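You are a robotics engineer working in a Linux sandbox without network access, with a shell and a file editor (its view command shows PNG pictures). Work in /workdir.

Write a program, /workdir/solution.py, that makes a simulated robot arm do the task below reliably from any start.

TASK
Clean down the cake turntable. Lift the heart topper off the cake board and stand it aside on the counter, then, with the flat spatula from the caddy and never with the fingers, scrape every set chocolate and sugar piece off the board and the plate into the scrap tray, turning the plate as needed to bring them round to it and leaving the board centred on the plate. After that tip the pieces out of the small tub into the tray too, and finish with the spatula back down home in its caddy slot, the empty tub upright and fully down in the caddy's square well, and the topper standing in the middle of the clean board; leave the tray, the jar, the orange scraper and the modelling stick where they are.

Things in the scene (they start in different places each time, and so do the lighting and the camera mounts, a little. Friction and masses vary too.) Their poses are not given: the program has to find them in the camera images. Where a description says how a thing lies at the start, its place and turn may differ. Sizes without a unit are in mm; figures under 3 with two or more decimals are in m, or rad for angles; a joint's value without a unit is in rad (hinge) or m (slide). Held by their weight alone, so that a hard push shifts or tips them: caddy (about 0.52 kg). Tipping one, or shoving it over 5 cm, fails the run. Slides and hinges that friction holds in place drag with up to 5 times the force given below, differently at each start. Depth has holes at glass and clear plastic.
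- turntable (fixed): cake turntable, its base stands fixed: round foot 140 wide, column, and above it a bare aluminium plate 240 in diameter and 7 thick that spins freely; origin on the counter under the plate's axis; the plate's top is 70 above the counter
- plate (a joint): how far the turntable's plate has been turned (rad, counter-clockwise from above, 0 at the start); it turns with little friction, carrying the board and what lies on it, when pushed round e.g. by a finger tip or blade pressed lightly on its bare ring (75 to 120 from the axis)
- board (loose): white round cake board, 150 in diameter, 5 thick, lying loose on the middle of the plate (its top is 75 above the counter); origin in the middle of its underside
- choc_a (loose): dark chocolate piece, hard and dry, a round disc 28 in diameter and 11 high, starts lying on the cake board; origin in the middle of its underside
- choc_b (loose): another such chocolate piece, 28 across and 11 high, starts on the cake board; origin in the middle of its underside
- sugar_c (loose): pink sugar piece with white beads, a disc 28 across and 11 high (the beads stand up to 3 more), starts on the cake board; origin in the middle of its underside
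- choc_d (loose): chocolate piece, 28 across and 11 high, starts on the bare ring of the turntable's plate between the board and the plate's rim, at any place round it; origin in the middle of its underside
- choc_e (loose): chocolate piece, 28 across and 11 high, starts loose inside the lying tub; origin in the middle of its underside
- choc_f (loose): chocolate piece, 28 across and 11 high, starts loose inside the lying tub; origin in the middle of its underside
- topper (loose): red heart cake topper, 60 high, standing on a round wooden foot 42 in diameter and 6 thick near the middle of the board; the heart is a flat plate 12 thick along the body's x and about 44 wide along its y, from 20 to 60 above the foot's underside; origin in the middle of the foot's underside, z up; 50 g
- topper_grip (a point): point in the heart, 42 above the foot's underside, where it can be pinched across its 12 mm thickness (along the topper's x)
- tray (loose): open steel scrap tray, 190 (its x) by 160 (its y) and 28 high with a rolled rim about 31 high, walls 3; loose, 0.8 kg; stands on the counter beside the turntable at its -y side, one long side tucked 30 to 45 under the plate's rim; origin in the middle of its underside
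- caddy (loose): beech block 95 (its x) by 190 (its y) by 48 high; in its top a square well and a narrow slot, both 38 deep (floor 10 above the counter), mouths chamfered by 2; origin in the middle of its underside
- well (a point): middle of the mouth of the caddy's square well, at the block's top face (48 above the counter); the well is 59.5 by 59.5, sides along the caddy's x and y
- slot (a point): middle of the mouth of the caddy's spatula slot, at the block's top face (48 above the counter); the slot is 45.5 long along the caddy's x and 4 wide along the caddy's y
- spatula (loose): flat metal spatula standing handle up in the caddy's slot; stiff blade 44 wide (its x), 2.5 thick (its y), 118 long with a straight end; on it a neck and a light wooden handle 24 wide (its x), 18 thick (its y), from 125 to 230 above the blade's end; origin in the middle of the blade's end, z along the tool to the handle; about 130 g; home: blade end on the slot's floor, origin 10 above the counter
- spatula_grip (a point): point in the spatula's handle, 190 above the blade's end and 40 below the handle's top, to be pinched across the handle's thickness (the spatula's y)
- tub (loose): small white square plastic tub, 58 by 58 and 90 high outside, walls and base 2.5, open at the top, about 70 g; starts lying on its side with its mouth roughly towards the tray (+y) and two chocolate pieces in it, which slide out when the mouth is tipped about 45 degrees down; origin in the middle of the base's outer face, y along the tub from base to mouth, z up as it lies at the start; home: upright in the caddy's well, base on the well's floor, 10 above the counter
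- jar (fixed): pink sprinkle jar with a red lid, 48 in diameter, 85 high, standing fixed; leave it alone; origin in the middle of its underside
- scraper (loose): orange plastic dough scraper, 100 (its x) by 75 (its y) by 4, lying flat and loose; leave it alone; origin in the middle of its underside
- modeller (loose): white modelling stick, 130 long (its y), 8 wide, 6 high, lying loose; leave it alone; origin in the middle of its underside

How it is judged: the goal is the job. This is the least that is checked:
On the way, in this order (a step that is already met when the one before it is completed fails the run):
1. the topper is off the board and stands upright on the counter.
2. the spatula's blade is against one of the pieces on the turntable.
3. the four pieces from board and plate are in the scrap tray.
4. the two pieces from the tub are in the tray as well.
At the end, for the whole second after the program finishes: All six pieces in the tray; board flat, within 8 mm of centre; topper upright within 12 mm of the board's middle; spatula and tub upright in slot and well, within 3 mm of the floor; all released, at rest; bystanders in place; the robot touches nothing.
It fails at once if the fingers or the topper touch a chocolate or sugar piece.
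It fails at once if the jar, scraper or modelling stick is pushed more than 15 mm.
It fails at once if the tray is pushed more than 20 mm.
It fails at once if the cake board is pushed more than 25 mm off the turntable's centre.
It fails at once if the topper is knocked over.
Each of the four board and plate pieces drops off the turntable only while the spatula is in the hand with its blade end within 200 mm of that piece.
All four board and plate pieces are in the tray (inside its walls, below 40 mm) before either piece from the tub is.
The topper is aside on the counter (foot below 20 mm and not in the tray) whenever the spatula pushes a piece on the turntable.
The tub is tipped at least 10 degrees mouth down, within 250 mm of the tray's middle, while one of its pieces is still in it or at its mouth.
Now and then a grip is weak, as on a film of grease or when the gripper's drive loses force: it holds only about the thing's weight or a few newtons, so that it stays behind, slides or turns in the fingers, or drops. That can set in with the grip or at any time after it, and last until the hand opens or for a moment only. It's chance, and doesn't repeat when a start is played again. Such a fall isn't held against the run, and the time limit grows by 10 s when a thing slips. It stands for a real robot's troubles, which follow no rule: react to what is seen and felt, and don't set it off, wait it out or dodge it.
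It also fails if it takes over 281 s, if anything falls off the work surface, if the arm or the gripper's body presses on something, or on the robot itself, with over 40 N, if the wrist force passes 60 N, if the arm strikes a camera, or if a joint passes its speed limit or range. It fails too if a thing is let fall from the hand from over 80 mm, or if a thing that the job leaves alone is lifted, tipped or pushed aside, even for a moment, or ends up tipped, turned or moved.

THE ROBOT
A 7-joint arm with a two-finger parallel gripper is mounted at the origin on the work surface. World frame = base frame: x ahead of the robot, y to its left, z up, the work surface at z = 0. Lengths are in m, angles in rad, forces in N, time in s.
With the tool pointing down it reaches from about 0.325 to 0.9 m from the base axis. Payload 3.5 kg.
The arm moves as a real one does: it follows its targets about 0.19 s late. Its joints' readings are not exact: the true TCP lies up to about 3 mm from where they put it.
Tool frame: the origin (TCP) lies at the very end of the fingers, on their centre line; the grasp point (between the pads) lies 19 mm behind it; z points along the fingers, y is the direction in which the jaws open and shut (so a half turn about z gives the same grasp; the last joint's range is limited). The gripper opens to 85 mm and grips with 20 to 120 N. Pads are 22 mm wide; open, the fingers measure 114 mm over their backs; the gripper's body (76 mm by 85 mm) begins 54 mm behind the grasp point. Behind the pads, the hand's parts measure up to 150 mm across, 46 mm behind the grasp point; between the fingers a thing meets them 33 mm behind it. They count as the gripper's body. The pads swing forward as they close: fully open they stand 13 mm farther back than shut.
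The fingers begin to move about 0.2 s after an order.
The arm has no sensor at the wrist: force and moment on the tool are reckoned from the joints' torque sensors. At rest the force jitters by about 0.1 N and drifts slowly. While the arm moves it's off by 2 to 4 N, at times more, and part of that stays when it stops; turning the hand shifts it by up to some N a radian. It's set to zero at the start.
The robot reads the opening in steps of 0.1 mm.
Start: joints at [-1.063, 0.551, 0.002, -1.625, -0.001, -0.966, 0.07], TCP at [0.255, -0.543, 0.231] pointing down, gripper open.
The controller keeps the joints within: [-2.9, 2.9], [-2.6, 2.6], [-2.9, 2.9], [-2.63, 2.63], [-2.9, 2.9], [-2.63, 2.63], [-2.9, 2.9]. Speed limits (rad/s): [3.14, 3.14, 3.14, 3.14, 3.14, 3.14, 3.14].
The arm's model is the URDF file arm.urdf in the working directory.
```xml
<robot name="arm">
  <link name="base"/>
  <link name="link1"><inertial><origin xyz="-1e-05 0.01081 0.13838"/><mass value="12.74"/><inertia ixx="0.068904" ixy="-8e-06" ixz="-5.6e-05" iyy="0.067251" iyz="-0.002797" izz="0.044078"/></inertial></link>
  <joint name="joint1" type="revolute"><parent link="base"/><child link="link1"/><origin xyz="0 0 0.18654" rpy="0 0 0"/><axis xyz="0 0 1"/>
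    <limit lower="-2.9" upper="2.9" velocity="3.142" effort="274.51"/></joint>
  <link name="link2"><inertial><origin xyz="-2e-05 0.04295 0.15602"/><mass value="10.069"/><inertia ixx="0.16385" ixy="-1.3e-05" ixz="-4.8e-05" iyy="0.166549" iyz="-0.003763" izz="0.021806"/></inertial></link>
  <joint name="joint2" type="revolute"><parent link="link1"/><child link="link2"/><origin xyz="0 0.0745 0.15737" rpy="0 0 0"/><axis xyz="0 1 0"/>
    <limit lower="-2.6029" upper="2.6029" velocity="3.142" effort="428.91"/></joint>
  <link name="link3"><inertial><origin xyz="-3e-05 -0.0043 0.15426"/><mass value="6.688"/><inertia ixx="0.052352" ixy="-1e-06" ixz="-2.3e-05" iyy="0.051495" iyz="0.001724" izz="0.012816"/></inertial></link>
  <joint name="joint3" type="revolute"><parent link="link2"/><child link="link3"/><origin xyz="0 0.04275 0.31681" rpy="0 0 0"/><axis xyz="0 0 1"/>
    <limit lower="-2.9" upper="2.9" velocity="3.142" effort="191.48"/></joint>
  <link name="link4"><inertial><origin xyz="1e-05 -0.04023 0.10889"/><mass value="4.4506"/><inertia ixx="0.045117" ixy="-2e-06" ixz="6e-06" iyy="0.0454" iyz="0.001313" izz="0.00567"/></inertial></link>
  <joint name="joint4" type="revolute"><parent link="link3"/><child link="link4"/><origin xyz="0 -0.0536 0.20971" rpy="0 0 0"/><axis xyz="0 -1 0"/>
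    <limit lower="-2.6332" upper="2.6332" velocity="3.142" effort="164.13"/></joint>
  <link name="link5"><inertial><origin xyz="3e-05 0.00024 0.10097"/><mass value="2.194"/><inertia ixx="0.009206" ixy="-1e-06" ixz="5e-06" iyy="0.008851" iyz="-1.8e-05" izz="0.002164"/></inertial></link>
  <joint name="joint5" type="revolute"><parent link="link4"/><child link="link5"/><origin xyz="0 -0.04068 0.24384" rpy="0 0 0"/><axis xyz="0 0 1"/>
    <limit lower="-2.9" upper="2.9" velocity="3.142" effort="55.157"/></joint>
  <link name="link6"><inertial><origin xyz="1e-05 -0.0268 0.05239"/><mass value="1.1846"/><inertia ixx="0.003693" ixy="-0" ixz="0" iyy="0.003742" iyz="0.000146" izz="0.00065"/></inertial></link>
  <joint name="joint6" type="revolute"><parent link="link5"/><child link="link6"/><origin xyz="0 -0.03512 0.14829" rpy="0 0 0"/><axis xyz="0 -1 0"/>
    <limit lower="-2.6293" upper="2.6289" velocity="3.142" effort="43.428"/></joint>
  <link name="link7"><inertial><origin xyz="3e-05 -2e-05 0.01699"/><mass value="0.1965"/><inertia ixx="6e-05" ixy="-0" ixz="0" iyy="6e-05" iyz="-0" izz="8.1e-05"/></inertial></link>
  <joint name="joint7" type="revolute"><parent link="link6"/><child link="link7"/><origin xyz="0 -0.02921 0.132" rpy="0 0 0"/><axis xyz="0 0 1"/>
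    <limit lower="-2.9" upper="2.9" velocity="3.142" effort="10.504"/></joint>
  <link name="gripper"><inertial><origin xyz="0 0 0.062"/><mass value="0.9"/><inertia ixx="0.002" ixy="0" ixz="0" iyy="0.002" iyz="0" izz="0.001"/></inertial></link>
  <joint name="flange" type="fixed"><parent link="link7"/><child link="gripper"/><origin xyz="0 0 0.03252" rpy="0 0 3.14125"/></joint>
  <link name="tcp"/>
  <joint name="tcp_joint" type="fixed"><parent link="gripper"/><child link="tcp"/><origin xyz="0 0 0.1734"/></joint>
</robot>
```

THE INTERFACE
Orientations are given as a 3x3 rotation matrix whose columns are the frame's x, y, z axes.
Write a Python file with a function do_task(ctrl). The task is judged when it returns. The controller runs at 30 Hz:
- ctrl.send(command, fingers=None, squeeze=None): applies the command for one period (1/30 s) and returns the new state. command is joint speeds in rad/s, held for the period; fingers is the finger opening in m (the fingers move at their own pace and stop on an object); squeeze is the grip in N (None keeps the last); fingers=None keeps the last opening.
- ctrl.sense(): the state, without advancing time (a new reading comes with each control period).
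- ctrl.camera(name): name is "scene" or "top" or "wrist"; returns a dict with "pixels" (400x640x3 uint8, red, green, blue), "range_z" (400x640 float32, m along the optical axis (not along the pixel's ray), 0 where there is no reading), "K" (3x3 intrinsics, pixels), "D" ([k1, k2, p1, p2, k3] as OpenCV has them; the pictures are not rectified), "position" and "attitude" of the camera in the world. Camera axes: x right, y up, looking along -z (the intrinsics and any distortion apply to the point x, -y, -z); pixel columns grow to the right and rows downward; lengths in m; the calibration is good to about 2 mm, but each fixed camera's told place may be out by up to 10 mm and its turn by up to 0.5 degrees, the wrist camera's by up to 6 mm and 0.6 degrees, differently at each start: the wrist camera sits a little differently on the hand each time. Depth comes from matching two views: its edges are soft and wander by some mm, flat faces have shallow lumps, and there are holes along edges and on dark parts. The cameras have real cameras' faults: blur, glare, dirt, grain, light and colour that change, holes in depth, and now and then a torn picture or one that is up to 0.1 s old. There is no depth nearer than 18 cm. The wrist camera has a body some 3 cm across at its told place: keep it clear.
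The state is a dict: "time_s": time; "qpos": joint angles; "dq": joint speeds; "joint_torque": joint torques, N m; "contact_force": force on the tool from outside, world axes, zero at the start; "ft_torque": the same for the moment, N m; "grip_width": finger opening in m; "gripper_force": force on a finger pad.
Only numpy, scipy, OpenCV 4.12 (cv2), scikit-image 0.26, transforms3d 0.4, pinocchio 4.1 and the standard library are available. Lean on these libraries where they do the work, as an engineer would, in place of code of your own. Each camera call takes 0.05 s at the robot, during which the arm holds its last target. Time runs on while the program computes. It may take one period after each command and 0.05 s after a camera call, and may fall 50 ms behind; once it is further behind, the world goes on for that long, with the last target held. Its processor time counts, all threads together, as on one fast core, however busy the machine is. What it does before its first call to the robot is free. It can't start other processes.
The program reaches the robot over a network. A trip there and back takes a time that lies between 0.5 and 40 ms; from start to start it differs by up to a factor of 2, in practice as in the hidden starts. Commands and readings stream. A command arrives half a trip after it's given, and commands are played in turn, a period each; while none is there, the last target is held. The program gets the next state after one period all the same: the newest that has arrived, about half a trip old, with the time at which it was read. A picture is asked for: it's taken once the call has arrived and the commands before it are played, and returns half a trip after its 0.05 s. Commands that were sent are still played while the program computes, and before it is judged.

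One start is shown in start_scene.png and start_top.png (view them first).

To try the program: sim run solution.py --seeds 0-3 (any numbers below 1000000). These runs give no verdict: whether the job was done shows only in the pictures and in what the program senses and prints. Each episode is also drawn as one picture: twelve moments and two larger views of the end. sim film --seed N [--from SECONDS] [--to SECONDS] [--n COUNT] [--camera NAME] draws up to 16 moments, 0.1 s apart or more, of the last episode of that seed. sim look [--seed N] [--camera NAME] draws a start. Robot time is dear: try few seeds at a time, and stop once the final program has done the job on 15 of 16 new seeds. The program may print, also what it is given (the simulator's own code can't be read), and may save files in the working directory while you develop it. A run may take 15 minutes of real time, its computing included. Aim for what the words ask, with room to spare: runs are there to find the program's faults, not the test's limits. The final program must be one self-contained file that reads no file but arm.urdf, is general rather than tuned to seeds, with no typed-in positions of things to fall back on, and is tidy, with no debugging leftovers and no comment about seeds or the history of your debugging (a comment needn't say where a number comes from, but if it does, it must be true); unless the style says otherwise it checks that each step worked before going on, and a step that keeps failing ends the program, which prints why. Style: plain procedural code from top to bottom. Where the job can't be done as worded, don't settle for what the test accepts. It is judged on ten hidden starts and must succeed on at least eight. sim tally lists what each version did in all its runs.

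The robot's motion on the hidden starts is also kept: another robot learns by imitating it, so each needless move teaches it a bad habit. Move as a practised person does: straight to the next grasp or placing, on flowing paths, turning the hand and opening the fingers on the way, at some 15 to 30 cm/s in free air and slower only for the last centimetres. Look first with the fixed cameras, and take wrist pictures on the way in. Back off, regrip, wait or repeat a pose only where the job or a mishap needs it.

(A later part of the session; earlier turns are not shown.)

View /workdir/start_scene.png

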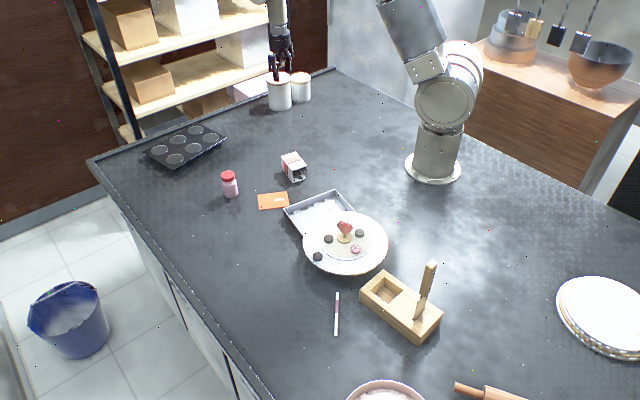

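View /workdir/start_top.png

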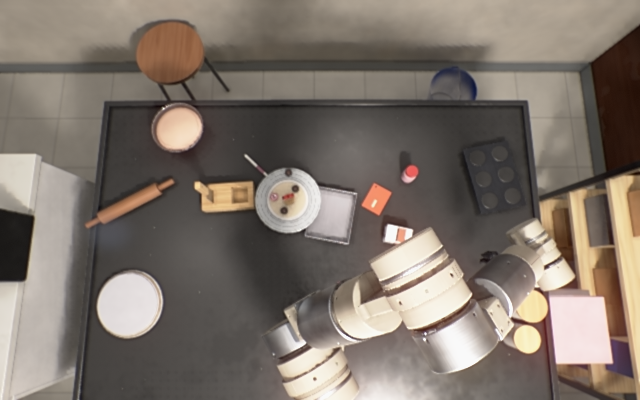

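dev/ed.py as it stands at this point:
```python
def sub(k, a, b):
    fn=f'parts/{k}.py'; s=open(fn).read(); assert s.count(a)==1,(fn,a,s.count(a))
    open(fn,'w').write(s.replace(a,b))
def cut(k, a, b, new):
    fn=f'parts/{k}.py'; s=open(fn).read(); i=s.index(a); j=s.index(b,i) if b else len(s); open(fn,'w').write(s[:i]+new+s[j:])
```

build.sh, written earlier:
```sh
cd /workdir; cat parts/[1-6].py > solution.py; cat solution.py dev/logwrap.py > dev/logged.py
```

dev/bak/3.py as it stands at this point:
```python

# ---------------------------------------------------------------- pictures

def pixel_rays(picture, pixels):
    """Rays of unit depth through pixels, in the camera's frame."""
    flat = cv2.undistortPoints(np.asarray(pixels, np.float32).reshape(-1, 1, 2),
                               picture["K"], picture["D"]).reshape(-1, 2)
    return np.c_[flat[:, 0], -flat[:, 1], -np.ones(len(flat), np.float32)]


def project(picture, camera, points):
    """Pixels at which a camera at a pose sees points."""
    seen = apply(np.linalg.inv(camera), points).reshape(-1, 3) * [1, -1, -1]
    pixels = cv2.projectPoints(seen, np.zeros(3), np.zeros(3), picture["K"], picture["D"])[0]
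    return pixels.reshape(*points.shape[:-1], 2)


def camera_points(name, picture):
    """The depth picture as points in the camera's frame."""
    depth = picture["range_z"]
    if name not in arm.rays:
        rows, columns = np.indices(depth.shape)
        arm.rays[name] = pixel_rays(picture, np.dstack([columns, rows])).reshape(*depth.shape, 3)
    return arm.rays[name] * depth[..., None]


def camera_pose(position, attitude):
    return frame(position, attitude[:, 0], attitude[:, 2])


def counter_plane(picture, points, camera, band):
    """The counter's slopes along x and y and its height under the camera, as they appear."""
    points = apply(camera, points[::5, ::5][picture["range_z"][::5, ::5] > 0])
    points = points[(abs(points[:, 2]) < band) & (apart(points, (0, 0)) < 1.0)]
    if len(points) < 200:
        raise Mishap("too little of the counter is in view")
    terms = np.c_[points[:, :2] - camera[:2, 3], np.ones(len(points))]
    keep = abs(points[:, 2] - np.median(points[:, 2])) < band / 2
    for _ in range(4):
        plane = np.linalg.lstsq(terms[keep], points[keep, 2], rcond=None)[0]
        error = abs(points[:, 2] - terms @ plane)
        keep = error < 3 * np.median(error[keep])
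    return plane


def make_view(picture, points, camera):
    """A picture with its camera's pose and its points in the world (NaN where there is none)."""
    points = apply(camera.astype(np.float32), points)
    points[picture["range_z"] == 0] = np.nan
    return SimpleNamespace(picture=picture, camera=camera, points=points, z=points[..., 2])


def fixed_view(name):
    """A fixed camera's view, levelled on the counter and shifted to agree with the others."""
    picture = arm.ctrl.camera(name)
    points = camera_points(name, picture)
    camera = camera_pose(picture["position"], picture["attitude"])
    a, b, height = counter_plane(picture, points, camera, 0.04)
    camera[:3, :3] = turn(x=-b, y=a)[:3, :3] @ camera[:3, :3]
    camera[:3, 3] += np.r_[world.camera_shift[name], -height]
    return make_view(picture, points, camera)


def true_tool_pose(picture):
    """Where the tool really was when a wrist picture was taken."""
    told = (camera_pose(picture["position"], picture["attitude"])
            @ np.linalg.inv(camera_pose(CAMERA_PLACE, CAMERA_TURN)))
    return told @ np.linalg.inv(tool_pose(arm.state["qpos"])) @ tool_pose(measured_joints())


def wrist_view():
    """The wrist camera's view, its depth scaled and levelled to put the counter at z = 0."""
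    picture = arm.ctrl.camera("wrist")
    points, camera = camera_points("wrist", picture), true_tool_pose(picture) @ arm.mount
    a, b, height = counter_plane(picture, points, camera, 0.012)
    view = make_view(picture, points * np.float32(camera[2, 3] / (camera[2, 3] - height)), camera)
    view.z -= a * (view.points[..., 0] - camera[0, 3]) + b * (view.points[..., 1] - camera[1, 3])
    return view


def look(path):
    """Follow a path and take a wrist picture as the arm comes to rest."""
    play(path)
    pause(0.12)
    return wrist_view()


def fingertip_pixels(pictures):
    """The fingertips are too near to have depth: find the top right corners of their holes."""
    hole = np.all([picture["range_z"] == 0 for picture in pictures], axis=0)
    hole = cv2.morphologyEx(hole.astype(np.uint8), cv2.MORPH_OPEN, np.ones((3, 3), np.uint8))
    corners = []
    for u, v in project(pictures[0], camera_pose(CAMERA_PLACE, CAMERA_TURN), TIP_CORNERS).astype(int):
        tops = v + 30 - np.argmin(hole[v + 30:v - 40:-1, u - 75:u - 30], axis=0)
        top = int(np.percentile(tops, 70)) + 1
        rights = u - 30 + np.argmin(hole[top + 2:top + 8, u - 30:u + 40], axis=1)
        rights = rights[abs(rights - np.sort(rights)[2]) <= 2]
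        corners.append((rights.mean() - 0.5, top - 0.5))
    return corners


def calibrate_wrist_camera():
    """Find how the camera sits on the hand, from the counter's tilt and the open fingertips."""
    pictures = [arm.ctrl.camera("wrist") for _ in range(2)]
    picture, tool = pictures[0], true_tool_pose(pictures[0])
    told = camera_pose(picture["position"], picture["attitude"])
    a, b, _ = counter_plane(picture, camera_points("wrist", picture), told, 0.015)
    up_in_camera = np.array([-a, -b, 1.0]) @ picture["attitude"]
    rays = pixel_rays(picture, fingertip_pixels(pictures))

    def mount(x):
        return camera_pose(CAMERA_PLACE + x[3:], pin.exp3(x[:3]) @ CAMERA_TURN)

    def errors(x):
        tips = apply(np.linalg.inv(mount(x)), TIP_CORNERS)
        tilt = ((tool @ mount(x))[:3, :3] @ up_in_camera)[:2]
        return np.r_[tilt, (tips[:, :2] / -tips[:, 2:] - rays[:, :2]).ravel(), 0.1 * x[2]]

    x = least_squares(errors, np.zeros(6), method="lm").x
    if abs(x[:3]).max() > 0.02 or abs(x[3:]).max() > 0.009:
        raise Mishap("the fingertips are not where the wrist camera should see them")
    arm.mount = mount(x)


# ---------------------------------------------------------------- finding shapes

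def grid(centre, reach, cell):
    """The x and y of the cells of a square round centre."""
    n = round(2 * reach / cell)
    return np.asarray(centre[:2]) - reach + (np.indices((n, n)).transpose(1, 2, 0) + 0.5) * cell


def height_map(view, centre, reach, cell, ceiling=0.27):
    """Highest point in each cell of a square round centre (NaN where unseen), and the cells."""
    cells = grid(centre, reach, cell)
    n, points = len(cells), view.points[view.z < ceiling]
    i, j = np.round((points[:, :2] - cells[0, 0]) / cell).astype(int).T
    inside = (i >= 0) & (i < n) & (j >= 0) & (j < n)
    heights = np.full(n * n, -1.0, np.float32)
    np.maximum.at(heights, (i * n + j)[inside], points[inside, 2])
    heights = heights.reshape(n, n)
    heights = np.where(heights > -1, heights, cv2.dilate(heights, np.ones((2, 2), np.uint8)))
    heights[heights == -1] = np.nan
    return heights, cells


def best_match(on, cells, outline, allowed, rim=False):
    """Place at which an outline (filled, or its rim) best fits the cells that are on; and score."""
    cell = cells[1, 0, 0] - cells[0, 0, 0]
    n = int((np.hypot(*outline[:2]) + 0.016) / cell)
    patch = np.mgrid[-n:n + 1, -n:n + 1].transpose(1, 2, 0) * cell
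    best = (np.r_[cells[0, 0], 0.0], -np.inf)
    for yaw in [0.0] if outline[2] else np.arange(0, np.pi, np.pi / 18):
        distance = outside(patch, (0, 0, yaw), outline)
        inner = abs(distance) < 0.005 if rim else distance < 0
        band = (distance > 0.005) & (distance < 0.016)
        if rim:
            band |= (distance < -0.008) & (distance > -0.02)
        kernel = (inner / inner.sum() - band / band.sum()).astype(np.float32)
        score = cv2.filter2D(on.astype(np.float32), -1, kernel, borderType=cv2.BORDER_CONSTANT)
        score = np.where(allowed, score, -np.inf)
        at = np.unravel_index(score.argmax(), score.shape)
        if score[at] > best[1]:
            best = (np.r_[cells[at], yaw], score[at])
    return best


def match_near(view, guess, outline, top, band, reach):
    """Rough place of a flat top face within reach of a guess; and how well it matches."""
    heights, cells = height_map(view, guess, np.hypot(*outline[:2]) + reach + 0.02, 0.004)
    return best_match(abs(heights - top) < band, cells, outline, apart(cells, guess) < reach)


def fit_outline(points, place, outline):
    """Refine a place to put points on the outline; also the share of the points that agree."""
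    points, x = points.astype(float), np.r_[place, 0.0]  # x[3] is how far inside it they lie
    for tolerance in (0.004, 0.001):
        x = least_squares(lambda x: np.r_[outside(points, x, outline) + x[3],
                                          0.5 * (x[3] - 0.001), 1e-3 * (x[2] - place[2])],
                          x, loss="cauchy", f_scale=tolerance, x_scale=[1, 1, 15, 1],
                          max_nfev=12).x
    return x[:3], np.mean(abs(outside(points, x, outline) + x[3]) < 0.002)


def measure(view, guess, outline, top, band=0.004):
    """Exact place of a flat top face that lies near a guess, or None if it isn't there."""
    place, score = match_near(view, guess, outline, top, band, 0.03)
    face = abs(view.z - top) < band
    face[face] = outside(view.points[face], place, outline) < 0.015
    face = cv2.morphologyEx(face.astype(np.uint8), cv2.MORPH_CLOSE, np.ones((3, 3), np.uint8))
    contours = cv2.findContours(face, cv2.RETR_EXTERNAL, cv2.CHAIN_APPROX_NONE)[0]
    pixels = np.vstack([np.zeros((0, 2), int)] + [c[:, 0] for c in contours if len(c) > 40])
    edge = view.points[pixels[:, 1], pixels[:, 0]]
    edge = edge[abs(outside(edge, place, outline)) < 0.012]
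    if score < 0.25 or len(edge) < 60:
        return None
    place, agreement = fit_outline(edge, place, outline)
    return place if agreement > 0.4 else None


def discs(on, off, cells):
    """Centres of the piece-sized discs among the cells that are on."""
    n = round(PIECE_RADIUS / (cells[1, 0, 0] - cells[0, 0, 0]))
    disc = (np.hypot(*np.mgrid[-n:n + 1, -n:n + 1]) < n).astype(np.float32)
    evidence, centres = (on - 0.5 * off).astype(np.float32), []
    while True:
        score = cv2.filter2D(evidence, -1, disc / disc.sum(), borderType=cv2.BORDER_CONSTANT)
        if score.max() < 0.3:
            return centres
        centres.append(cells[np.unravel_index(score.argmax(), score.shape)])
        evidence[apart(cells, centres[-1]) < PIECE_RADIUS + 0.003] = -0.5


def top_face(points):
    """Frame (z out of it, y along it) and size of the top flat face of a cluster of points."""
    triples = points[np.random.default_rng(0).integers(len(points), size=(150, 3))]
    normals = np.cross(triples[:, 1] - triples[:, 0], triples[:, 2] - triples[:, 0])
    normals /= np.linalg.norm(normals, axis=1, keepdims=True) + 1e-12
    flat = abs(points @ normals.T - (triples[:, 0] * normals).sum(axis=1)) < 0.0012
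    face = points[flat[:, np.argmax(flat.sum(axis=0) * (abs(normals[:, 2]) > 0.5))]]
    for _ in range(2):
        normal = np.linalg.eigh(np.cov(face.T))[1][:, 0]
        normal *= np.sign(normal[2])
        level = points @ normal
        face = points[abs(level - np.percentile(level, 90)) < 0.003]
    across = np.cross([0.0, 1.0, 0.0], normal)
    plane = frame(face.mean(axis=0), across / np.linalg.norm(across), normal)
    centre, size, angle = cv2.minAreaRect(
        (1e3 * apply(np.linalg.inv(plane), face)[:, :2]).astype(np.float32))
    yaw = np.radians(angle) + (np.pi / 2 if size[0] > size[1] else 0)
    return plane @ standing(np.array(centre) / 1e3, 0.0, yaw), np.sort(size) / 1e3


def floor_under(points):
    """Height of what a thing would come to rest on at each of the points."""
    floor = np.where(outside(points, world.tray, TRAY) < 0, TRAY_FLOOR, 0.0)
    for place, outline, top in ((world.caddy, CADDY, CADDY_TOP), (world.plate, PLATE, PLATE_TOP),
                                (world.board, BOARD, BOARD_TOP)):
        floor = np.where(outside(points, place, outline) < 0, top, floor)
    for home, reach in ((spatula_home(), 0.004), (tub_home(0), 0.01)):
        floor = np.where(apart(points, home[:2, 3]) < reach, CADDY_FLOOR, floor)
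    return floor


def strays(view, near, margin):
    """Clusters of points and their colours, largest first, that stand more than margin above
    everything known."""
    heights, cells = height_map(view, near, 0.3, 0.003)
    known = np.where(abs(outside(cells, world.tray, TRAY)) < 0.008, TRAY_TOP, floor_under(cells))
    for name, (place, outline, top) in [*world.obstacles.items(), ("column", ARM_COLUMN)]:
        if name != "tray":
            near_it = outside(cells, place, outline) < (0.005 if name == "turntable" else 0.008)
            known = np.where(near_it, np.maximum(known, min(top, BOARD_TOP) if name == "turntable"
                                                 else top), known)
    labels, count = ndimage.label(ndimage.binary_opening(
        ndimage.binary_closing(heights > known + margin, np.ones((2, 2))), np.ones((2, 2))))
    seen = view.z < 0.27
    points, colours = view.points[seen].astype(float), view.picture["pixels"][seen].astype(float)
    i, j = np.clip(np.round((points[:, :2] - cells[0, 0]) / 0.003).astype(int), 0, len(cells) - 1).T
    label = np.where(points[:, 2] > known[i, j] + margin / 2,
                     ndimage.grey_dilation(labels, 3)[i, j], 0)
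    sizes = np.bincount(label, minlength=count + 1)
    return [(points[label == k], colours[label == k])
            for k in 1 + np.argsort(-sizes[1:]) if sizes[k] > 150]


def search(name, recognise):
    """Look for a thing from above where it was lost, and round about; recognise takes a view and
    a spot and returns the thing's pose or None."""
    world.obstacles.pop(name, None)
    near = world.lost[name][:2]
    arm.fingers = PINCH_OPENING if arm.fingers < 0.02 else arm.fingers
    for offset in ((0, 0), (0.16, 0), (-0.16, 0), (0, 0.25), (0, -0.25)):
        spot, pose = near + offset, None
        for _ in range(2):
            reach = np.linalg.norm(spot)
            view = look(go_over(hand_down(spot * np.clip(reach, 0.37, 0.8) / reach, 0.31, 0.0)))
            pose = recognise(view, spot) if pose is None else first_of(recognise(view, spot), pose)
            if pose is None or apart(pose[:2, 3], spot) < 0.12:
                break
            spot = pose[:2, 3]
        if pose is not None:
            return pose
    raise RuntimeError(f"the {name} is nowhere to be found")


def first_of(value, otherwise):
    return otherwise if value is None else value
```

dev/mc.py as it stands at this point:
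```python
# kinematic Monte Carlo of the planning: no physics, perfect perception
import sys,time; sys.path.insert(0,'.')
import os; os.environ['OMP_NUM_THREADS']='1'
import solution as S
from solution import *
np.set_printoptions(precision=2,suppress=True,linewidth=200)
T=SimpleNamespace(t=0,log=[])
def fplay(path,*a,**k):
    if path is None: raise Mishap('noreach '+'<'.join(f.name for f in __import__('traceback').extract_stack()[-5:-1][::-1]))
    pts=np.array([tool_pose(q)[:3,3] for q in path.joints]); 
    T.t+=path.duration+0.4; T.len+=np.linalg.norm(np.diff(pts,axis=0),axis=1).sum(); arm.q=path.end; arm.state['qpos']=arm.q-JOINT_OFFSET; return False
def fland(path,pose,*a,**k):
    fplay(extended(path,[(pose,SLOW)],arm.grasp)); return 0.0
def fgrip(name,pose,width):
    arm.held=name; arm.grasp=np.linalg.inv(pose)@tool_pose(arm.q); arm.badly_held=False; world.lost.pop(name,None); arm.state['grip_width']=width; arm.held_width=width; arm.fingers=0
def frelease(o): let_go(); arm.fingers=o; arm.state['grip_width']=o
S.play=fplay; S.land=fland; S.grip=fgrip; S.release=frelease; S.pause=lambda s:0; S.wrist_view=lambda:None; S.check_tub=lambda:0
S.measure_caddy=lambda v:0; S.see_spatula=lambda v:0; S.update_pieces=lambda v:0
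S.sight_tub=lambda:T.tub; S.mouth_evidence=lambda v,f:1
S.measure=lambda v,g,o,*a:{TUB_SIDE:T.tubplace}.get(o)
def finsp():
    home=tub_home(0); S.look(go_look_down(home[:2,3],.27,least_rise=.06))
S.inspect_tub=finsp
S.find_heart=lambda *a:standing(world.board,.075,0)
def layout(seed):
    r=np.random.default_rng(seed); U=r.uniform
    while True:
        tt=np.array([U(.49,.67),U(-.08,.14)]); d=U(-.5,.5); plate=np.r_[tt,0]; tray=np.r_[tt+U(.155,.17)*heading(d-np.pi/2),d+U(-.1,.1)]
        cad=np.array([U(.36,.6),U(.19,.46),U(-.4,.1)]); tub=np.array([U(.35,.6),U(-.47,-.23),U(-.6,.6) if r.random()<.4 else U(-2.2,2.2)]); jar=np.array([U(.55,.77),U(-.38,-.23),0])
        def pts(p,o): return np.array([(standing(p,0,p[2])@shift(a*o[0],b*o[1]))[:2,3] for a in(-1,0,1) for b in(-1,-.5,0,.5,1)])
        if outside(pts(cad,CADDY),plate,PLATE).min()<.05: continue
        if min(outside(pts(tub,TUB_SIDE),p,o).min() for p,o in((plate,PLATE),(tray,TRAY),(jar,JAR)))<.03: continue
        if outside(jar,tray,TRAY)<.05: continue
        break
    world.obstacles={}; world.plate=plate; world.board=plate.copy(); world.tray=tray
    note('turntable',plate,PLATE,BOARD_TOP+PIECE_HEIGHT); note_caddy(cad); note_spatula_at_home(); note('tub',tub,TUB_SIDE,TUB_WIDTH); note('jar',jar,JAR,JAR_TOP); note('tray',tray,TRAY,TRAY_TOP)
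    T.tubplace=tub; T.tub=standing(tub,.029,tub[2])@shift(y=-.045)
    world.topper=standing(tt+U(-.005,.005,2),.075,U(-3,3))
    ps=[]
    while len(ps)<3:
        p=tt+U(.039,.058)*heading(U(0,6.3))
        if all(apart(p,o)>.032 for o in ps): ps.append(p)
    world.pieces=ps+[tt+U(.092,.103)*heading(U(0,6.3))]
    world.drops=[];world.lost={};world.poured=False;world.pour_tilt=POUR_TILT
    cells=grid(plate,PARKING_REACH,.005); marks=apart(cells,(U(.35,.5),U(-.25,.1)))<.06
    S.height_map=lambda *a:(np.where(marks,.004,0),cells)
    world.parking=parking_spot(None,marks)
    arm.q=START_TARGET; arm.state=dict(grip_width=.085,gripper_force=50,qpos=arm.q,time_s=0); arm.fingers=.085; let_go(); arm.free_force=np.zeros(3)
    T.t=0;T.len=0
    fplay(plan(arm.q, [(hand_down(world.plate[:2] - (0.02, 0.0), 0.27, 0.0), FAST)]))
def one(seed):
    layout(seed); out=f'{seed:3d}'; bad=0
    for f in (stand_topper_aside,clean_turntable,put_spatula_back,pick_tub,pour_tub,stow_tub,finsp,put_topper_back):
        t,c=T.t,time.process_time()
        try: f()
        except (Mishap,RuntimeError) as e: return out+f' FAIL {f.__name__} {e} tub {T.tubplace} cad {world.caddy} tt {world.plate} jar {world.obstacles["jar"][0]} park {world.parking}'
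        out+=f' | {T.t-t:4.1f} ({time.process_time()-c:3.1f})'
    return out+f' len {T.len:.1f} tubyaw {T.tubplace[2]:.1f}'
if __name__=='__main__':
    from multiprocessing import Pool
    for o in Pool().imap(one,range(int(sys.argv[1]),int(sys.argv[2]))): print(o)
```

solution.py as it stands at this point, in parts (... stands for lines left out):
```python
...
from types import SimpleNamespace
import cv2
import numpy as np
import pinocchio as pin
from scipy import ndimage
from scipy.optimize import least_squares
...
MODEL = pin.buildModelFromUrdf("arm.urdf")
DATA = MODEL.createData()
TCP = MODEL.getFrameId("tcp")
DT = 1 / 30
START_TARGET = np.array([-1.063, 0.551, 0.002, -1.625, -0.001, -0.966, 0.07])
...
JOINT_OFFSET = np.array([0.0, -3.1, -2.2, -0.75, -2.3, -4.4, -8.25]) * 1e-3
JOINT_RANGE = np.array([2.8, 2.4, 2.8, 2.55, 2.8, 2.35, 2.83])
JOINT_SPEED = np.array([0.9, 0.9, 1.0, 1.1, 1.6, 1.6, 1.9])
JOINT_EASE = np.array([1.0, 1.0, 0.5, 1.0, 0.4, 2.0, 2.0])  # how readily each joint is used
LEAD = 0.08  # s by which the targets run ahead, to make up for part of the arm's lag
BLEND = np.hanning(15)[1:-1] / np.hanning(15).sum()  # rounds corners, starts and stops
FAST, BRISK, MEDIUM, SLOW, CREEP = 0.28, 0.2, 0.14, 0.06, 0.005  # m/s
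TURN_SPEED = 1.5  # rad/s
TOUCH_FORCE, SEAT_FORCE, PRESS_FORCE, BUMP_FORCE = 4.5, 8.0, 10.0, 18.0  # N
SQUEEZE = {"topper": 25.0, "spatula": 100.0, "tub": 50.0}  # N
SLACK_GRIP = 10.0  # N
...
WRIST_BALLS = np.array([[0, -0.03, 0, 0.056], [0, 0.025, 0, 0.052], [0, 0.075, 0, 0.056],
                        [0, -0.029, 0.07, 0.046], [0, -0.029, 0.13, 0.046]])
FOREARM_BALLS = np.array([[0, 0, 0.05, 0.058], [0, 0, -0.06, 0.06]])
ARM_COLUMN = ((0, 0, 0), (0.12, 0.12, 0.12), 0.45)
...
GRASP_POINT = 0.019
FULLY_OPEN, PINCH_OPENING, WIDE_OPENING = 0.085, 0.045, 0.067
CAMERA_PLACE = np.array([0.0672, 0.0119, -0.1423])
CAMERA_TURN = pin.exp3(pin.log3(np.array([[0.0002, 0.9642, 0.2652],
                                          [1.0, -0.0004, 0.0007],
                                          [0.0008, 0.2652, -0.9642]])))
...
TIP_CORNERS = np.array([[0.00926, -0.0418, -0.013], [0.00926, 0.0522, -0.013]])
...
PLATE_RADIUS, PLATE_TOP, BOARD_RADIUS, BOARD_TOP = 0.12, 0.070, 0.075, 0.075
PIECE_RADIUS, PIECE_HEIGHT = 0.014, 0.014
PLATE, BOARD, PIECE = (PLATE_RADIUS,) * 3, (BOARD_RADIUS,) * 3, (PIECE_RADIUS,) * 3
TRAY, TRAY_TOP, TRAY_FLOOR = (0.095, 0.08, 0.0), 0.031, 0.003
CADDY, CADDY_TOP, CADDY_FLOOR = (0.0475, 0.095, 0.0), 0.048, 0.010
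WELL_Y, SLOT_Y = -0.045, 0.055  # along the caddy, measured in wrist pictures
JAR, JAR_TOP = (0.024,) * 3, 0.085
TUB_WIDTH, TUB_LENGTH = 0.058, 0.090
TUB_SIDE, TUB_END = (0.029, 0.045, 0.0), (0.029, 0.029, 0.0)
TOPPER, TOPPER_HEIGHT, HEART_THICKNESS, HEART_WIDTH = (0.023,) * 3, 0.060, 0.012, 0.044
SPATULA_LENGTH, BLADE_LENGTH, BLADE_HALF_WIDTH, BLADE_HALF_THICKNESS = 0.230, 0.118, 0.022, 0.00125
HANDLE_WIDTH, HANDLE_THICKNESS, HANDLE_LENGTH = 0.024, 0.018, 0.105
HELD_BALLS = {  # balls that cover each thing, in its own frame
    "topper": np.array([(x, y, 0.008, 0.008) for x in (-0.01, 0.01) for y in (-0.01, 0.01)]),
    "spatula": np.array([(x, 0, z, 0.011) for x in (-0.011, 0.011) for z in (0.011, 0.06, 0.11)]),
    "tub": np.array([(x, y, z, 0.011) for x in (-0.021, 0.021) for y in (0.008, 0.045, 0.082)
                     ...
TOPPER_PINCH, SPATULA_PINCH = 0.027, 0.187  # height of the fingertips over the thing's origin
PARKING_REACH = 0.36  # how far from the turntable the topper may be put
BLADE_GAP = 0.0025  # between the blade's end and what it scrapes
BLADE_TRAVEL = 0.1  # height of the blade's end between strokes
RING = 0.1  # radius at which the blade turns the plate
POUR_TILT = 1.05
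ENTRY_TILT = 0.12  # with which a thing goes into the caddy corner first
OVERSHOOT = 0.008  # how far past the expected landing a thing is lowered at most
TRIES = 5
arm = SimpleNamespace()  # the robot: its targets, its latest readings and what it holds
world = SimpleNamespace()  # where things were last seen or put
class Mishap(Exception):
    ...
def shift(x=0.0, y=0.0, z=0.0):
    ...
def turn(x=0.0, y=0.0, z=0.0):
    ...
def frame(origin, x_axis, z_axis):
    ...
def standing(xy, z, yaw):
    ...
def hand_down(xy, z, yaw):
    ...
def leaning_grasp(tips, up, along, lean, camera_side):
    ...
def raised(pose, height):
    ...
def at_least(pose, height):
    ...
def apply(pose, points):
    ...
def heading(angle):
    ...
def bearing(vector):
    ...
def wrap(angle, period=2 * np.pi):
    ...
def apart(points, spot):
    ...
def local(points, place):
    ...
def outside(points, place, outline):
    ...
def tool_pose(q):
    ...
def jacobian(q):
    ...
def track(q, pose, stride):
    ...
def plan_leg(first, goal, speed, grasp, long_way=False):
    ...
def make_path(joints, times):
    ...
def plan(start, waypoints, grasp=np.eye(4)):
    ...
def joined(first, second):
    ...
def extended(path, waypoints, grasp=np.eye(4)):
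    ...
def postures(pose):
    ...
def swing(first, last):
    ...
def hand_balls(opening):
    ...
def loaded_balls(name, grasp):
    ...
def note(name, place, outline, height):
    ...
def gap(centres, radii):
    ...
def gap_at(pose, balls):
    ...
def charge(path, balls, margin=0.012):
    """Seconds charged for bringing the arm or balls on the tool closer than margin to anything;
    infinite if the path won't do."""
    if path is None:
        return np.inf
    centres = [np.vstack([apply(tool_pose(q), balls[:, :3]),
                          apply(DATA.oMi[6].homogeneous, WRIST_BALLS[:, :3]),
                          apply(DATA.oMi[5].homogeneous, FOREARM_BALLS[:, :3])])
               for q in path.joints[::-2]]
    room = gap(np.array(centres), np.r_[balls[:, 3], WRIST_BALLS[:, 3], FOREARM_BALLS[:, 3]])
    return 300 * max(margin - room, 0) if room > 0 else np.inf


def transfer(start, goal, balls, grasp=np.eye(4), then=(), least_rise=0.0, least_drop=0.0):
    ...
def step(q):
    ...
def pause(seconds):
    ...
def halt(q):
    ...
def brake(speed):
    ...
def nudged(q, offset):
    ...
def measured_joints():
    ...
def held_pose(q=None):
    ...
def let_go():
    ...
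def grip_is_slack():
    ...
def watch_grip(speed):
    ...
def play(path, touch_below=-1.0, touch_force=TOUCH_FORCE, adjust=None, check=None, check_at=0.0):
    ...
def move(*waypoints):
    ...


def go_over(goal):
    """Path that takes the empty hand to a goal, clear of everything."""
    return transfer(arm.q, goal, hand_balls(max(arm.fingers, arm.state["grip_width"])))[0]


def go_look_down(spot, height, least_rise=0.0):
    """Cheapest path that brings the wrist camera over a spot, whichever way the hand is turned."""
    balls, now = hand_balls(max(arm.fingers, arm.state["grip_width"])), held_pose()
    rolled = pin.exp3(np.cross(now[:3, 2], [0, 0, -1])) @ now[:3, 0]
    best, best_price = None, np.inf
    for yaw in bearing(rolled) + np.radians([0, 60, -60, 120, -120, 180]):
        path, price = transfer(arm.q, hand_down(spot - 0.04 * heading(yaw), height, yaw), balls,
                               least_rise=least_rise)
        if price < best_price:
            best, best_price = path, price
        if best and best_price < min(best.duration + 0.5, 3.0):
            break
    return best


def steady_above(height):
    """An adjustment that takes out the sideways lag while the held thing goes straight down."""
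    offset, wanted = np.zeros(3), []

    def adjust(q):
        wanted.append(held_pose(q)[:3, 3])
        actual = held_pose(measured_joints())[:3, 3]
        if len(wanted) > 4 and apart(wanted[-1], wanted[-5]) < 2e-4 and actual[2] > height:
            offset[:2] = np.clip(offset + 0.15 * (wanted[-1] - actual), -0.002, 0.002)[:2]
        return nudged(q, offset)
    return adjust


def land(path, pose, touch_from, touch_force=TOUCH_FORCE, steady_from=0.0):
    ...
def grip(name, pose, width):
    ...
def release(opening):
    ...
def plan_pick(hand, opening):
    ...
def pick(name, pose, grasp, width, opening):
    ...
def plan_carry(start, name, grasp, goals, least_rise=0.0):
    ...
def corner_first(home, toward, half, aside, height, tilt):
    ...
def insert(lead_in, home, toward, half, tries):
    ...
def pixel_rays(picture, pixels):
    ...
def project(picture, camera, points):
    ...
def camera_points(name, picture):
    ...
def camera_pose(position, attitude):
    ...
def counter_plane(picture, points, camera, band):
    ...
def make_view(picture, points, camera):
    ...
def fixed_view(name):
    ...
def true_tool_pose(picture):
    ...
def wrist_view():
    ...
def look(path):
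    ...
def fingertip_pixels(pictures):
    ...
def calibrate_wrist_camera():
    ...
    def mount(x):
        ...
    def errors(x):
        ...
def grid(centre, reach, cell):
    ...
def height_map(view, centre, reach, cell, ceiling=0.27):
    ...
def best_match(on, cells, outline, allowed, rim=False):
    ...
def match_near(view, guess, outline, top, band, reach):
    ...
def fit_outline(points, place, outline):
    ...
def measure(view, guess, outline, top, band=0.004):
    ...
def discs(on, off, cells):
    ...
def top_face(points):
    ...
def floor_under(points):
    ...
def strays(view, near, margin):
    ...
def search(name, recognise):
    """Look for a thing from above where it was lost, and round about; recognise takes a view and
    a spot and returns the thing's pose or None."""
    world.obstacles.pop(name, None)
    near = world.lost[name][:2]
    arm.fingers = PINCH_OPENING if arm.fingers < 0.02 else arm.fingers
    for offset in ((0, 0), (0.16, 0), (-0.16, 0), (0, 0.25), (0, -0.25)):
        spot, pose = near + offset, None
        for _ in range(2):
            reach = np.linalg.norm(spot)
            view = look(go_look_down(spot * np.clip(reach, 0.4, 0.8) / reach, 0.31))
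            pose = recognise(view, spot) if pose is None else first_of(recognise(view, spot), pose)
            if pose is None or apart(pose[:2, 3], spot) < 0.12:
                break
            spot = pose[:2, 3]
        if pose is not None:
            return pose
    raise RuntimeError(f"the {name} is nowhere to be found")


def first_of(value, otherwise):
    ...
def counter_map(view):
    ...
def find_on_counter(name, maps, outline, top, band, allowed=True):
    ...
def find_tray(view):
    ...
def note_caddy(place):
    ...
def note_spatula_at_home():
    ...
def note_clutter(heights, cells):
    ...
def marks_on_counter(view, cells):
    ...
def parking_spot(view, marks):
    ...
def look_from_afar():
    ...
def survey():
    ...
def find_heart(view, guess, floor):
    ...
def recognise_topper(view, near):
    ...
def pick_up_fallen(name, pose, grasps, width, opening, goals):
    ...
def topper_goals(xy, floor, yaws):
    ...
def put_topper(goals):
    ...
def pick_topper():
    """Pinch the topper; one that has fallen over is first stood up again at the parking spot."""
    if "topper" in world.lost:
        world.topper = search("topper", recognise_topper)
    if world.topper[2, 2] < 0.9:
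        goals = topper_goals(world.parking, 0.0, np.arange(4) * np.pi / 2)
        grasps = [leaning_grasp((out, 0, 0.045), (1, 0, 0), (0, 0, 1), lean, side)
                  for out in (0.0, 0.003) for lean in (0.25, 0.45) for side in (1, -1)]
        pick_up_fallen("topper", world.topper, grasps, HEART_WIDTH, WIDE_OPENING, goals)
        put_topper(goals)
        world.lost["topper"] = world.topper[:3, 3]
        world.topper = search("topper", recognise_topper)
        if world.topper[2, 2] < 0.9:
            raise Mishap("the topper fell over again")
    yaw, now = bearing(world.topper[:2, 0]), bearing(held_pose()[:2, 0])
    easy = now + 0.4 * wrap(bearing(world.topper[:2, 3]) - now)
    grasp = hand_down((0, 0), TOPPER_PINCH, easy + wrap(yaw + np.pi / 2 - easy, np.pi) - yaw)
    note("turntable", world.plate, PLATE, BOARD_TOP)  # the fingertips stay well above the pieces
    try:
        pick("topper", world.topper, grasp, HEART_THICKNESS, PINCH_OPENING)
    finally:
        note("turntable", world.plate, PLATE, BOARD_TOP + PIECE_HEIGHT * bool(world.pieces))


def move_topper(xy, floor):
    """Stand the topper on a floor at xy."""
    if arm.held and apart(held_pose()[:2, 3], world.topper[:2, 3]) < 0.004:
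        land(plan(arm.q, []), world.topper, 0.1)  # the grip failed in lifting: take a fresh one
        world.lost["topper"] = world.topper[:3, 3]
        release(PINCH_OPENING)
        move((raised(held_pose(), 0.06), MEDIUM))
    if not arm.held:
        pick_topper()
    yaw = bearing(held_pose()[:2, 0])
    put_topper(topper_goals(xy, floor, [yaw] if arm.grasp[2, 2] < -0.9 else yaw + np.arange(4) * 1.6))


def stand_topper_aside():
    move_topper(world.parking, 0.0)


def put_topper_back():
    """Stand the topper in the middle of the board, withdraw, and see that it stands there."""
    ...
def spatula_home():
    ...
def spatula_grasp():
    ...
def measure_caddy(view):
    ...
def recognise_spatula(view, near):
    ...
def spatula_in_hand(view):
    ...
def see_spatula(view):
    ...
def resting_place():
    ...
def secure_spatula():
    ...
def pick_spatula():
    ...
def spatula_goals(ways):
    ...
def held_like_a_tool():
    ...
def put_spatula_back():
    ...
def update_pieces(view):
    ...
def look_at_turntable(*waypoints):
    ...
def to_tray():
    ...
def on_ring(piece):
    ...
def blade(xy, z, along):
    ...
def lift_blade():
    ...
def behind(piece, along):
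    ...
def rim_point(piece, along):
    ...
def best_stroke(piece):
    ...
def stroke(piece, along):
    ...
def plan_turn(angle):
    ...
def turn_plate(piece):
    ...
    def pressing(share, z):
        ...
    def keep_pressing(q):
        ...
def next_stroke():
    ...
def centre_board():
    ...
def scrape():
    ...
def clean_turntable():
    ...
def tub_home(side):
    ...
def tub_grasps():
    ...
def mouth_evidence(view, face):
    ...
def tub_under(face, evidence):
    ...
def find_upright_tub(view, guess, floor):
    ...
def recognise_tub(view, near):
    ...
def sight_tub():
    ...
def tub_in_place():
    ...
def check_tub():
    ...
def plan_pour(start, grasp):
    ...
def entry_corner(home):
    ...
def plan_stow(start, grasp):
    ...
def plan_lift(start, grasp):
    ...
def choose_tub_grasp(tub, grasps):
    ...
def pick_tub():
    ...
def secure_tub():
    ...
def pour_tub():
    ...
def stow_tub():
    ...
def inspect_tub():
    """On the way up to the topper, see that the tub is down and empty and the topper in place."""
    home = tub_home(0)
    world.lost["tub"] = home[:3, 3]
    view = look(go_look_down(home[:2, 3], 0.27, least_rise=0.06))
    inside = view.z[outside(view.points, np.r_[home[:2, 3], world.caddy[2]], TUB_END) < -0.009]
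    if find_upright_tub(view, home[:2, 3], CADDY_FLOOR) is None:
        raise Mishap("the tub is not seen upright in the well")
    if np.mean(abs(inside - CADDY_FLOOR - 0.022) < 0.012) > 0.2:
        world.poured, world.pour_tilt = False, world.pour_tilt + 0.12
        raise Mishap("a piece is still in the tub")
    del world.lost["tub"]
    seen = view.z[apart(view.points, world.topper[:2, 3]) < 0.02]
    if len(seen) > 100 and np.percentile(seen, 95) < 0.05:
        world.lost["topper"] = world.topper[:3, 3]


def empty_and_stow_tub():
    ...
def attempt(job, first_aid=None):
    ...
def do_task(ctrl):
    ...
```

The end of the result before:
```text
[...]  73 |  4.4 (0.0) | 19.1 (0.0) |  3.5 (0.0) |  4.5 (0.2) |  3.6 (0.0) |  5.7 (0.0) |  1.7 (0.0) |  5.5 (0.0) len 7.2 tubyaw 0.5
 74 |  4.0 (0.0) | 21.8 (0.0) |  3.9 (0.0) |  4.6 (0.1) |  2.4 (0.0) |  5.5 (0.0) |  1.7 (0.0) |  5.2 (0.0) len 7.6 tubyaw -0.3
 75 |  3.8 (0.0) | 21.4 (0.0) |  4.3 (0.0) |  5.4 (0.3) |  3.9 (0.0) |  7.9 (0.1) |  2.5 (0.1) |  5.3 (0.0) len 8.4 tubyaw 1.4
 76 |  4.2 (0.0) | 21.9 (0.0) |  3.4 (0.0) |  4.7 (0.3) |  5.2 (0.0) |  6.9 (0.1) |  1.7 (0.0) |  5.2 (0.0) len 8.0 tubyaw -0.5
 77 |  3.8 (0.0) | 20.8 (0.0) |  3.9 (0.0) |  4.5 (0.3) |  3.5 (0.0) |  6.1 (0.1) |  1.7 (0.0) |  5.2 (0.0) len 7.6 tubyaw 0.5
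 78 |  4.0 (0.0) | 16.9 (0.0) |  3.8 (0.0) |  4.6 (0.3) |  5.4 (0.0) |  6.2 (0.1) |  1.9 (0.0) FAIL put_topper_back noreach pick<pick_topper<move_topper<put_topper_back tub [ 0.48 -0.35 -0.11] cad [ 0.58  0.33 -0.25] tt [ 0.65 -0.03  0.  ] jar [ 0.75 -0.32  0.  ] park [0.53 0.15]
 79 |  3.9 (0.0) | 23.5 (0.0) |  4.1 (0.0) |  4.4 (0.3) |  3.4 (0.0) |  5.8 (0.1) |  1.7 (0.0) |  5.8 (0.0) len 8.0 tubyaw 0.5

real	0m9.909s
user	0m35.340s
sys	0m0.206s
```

```bash
cd /workdir && PYTHONPATH=dev python3 - <<'E'
from ed import *
sub(1,'''    return 300 * max(margin - room, 0) if room > 0 else np.inf
''','''    strain = max((abs(path.end) - JOINT_RANGE).max() + 0.25, 0)
    return 300 * max(margin - room, 0) + 100 * strain ** 2 if room > 0 else np.inf
''')
sub(1,'''    """Seconds charged for bringing the arm or balls on the tool closer than margin to anything;
    infinite if the path won't do."""''','''    """Seconds charged for bringing the arm or balls on the tool closer than margin to anything, or
    for ending near a joint's limit; infinite if the path won't do."""''')
cut(2,'def go_look_down','def steady_above','''def go_look_down(spot, height, yaw, least_rise=0.0):
    """Cheapest path that brings the wrist camera over a spot, with the hand at yaw or half a turn
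    from it if that is easy."""
    balls = hand_balls(max(arm.fingers, arm.state["grip_width"]))
    best, best_price = None, np.inf
    for pair in yaw + np.radians([[0, 180], [60, -120], [-60, 120]]):
        for hand in [hand_down(spot - 0.04 * heading(angle), height, angle) for angle in pair]:
            path, price = transfer(arm.q, hand, balls, least_rise=least_rise)
            if price < best_price:
                best, best_price = path, price
        if best_price < 3.5:
            break
    return best


''')
sub(3,'/ reach, 0.31))','/ reach, 0.31, 0.0))')
sub(6,'0.27, least_rise=0.06)','0.27, bearing(world.topper[:2, 1]), least_rise=0.06)')
cut(4,'    yaw, now = bearing(world.topper','def stand_topper_aside','''    note("turntable", world.plate, PLATE, BOARD_TOP)  # the fingertips stay well above the pieces
    world.obstacles.pop("topper", None)
    grasp = min((hand_down((0, 0), TOPPER_PINCH, side * np.pi / 2) for side in (1, -1)),
                key=lambda grasp: plan_pick(world.topper @ grasp, PINCH_OPENING)[1])
    try:
        pick("topper", world.topper, grasp, HEART_THICKNESS, PINCH_OPENING)
    finally:
        note("turntable", world.plate, PLATE, BOARD_TOP + PIECE_HEIGHT * bool(world.pieces))


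def move_topper(xy, floor):
    """Stand the topper on a floor at xy."""
    if arm.held and apart(held_pose()[:2, 3], world.topper[:2, 3]) < 0.004:
        land(plan(arm.q, []), world.topper, 0.1)  # the grip failed in lifting: take a fresh one
        world.lost["topper"] = world.topper[:3, 3]
        release(PINCH_OPENING)
        move((raised(held_pose(), 0.06), MEDIUM))
    if not arm.held:
        pick_topper()
    now = held_pose()
    yaw = bearing(now[:2, 0]) + bearing(xy) - bearing(now[:2, 3])  # it turns with the arm
    put_topper(topper_goals(xy, floor, yaw + np.radians([0, 90, -90, 180])))


''')
E
sed -i 's/go_look_down(home\[:2,3\],.27,least/go_look_down(home[:2,3],.27,bearing(world.topper[:2,1]),least/; s/return out+f. FAIL {f.__name__} {e}/return out+f'"'"' FAIL {f.__name__} {e} q {arm.q}/' dev/mc.py; sh dev/build.sh; python3 dev/mc.py 0 300 > /tmp/mc.txt; grep FAIL /tmp/mc.txt | cut -c1-4,60-; grep -v FAIL /tmp/mc.txt | tr -d '|()' | python3 -c "
import sys,numpy as np
np.set_printoptions(precision=1,suppress=True,linewidth=200)
a=np.array([[float(x) for x in l.split()[1:17]] for l in sys.stdin]); print(np.percentile(a,[50,90,100],axis=0))"
```

```text
 40 3.7 (0.0) |  6.2 (0.1) FAIL finsp noreach look<finsp<one<worker q [ 1.45  1.34 -0.08 -2.17  1.55  1.31  0.37] tub [ 0.57 -0.39  0.08] cad [ 0.37  0.28 -0.21] tt [0.63 0.11 0.  ] jar [ 0.72 -0.35  0.  ] park [0.42 0.08]
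 54 4.0 (0.0) |  8.4 (0.2) FAIL finsp noreach look<finsp<one<worker q [ 1.33  1.32 -0.01 -2.19  1.43  1.43  0.37] tub [ 0.42 -0.26 -2.12] cad [ 0.39  0.3  -0.16] tt [ 0.61 -0.01  0.  ] jar [ 0.56 -0.31  0.  ] park [0.42 0.09]
 68 5.4 (0.0) |  8.1 (0.2) FAIL finsp noreach look<finsp<one<worker q [ 1.38  1.3  -0.   -2.15  1.49  1.41  0.31] tub [ 0.51 -0.34  0.07] cad [ 0.38  0.31 -0.17] tt [0.62 0.05 0.  ] jar [ 0.69 -0.28  0.  ] park [0.41 0.12]
 72 3.5 (0.0) |  7.7 (0.1) FAIL finsp noreach look<finsp<one<worker q [ 1.35  1.4  -0.07 -2.26  1.27  1.46  0.53] tub [ 0.49 -0.24  0.33] cad [ 0.4   0.3  -0.02] tt [0.67 0.11 0.  ] jar [ 0.6  -0.25  0.  ] park [0.45 0.1 ]
 87 3.9 (0.0) |  5.9 (0.1) FAIL finsp noreach look<finsp<one<worker q [ 1.04  1.35  0.04 -2.25  1.32  1.55  0.44] tub [ 0.53 -0.39  0.85] cad [ 0.46  0.2  -0.3 ] tt [0.65 0.08 0.  ] jar [ 0.76 -0.33  0.  ] park [0.45 0.  ]
107 3.4 (0.0) |  7.4 (0.2) FAIL finsp noreach look<finsp<one<worker q [ 1.49  1.43 -0.19 -2.38  1.1   1.32  0.71] tub [ 0.39 -0.27 -0.33] cad [0.38 0.3  0.09] tt [0.61 0.03 0.  ] jar [ 0.56 -0.36  0.  ] park [0.37 0.11]
111 4.3 (0.0) |  6.4 (0.1) FAIL finsp noreach look<finsp<one<worker q [ 1.02  1.25  0.37 -2.14  1.56  1.76  0.22] tub [ 0.44 -0.3  -1.43] cad [ 0.39  0.28 -0.38] tt [0.61 0.09 0.  ] jar [ 0.72 -0.3   0.  ] park [0.57 0.3 ]
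137 4.0 (0.0) |  5.9 (0.2) FAIL finsp noreach look<finsp<one<worker q [ 1.39  1.32  0.   -2.19  1.54  1.4   0.38] tub [ 0.41 -0.44 -1.68] cad [ 0.37  0.28 -0.21] tt [ 0.6  -0.07  0.  ] jar [ 0.76 -0.26  0.  ] park [0.45 0.08]
191 3.7 (0.0) |  5.6 (0.1) FAIL finsp noreach look<finsp<one<worker q [ 1.33  1.34 -0.   -2.22  1.59  1.38  0.42] tub [ 0.42 -0.26 -0.79] cad [ 0.37  0.23 -0.33] tt [0.62 0.06 0.  ] jar [ 0.66 -0.25  0.  ] park [0.55 0.27]
223 5.7 (0.0) |  8.4 (0.2) FAIL finsp noreach look<finsp<one<worker q [ 1.26  1.26 -0.01 -2.29  1.24  1.38  0.41] tub [ 0.43 -0.28  0.5 ] cad [ 0.41  0.3  -0.08] tt [0.65 0.01 0.  ] jar [ 0.76 -0.3   0.  ] park [0.45 0.1 ]
226 4.8 (0.0) |  6.8 (0.2) FAIL finsp noreach look<finsp<one<worker q [ 1.    1.14  0.41 -2.14  1.57  1.64  0.1 ] tub [ 0.55 -0.31  0.33] cad [ 0.39  0.31 -0.38] tt [0.61 0.07 0.  ] jar [ 0.71 -0.35  0.  ] park [0.4  0.12]
238  grasp of the tub lets the arm both empty and stow it q [ 0.6   0.43  0.02 -1.96 -0.01 -0.75  0.66] tub [ 0.51 -0.43  1.71] cad [ 0.42  0.2  -0.03] tt [0.65 0.06 0.  ] jar [ 0.69 -0.32  0.  ] park [0.45 0.  ]
[[ 3.9  0.1 20.1  0.   3.7  0.   4.8  0.3  3.4  0.   5.8  0.1  2.2  0.1  5.2  0.1]
 [ 4.3  0.1 22.4  0.   4.1  0.   5.2  0.7  4.5  0.   6.6  0.1  2.9  0.2  5.8  0.1]
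 [ 4.4  0.2 29.   0.1  4.5  0.   8.3  1.6  6.2  0.1  8.5  0.2  6.4  0.4  6.6  0.2]]
```

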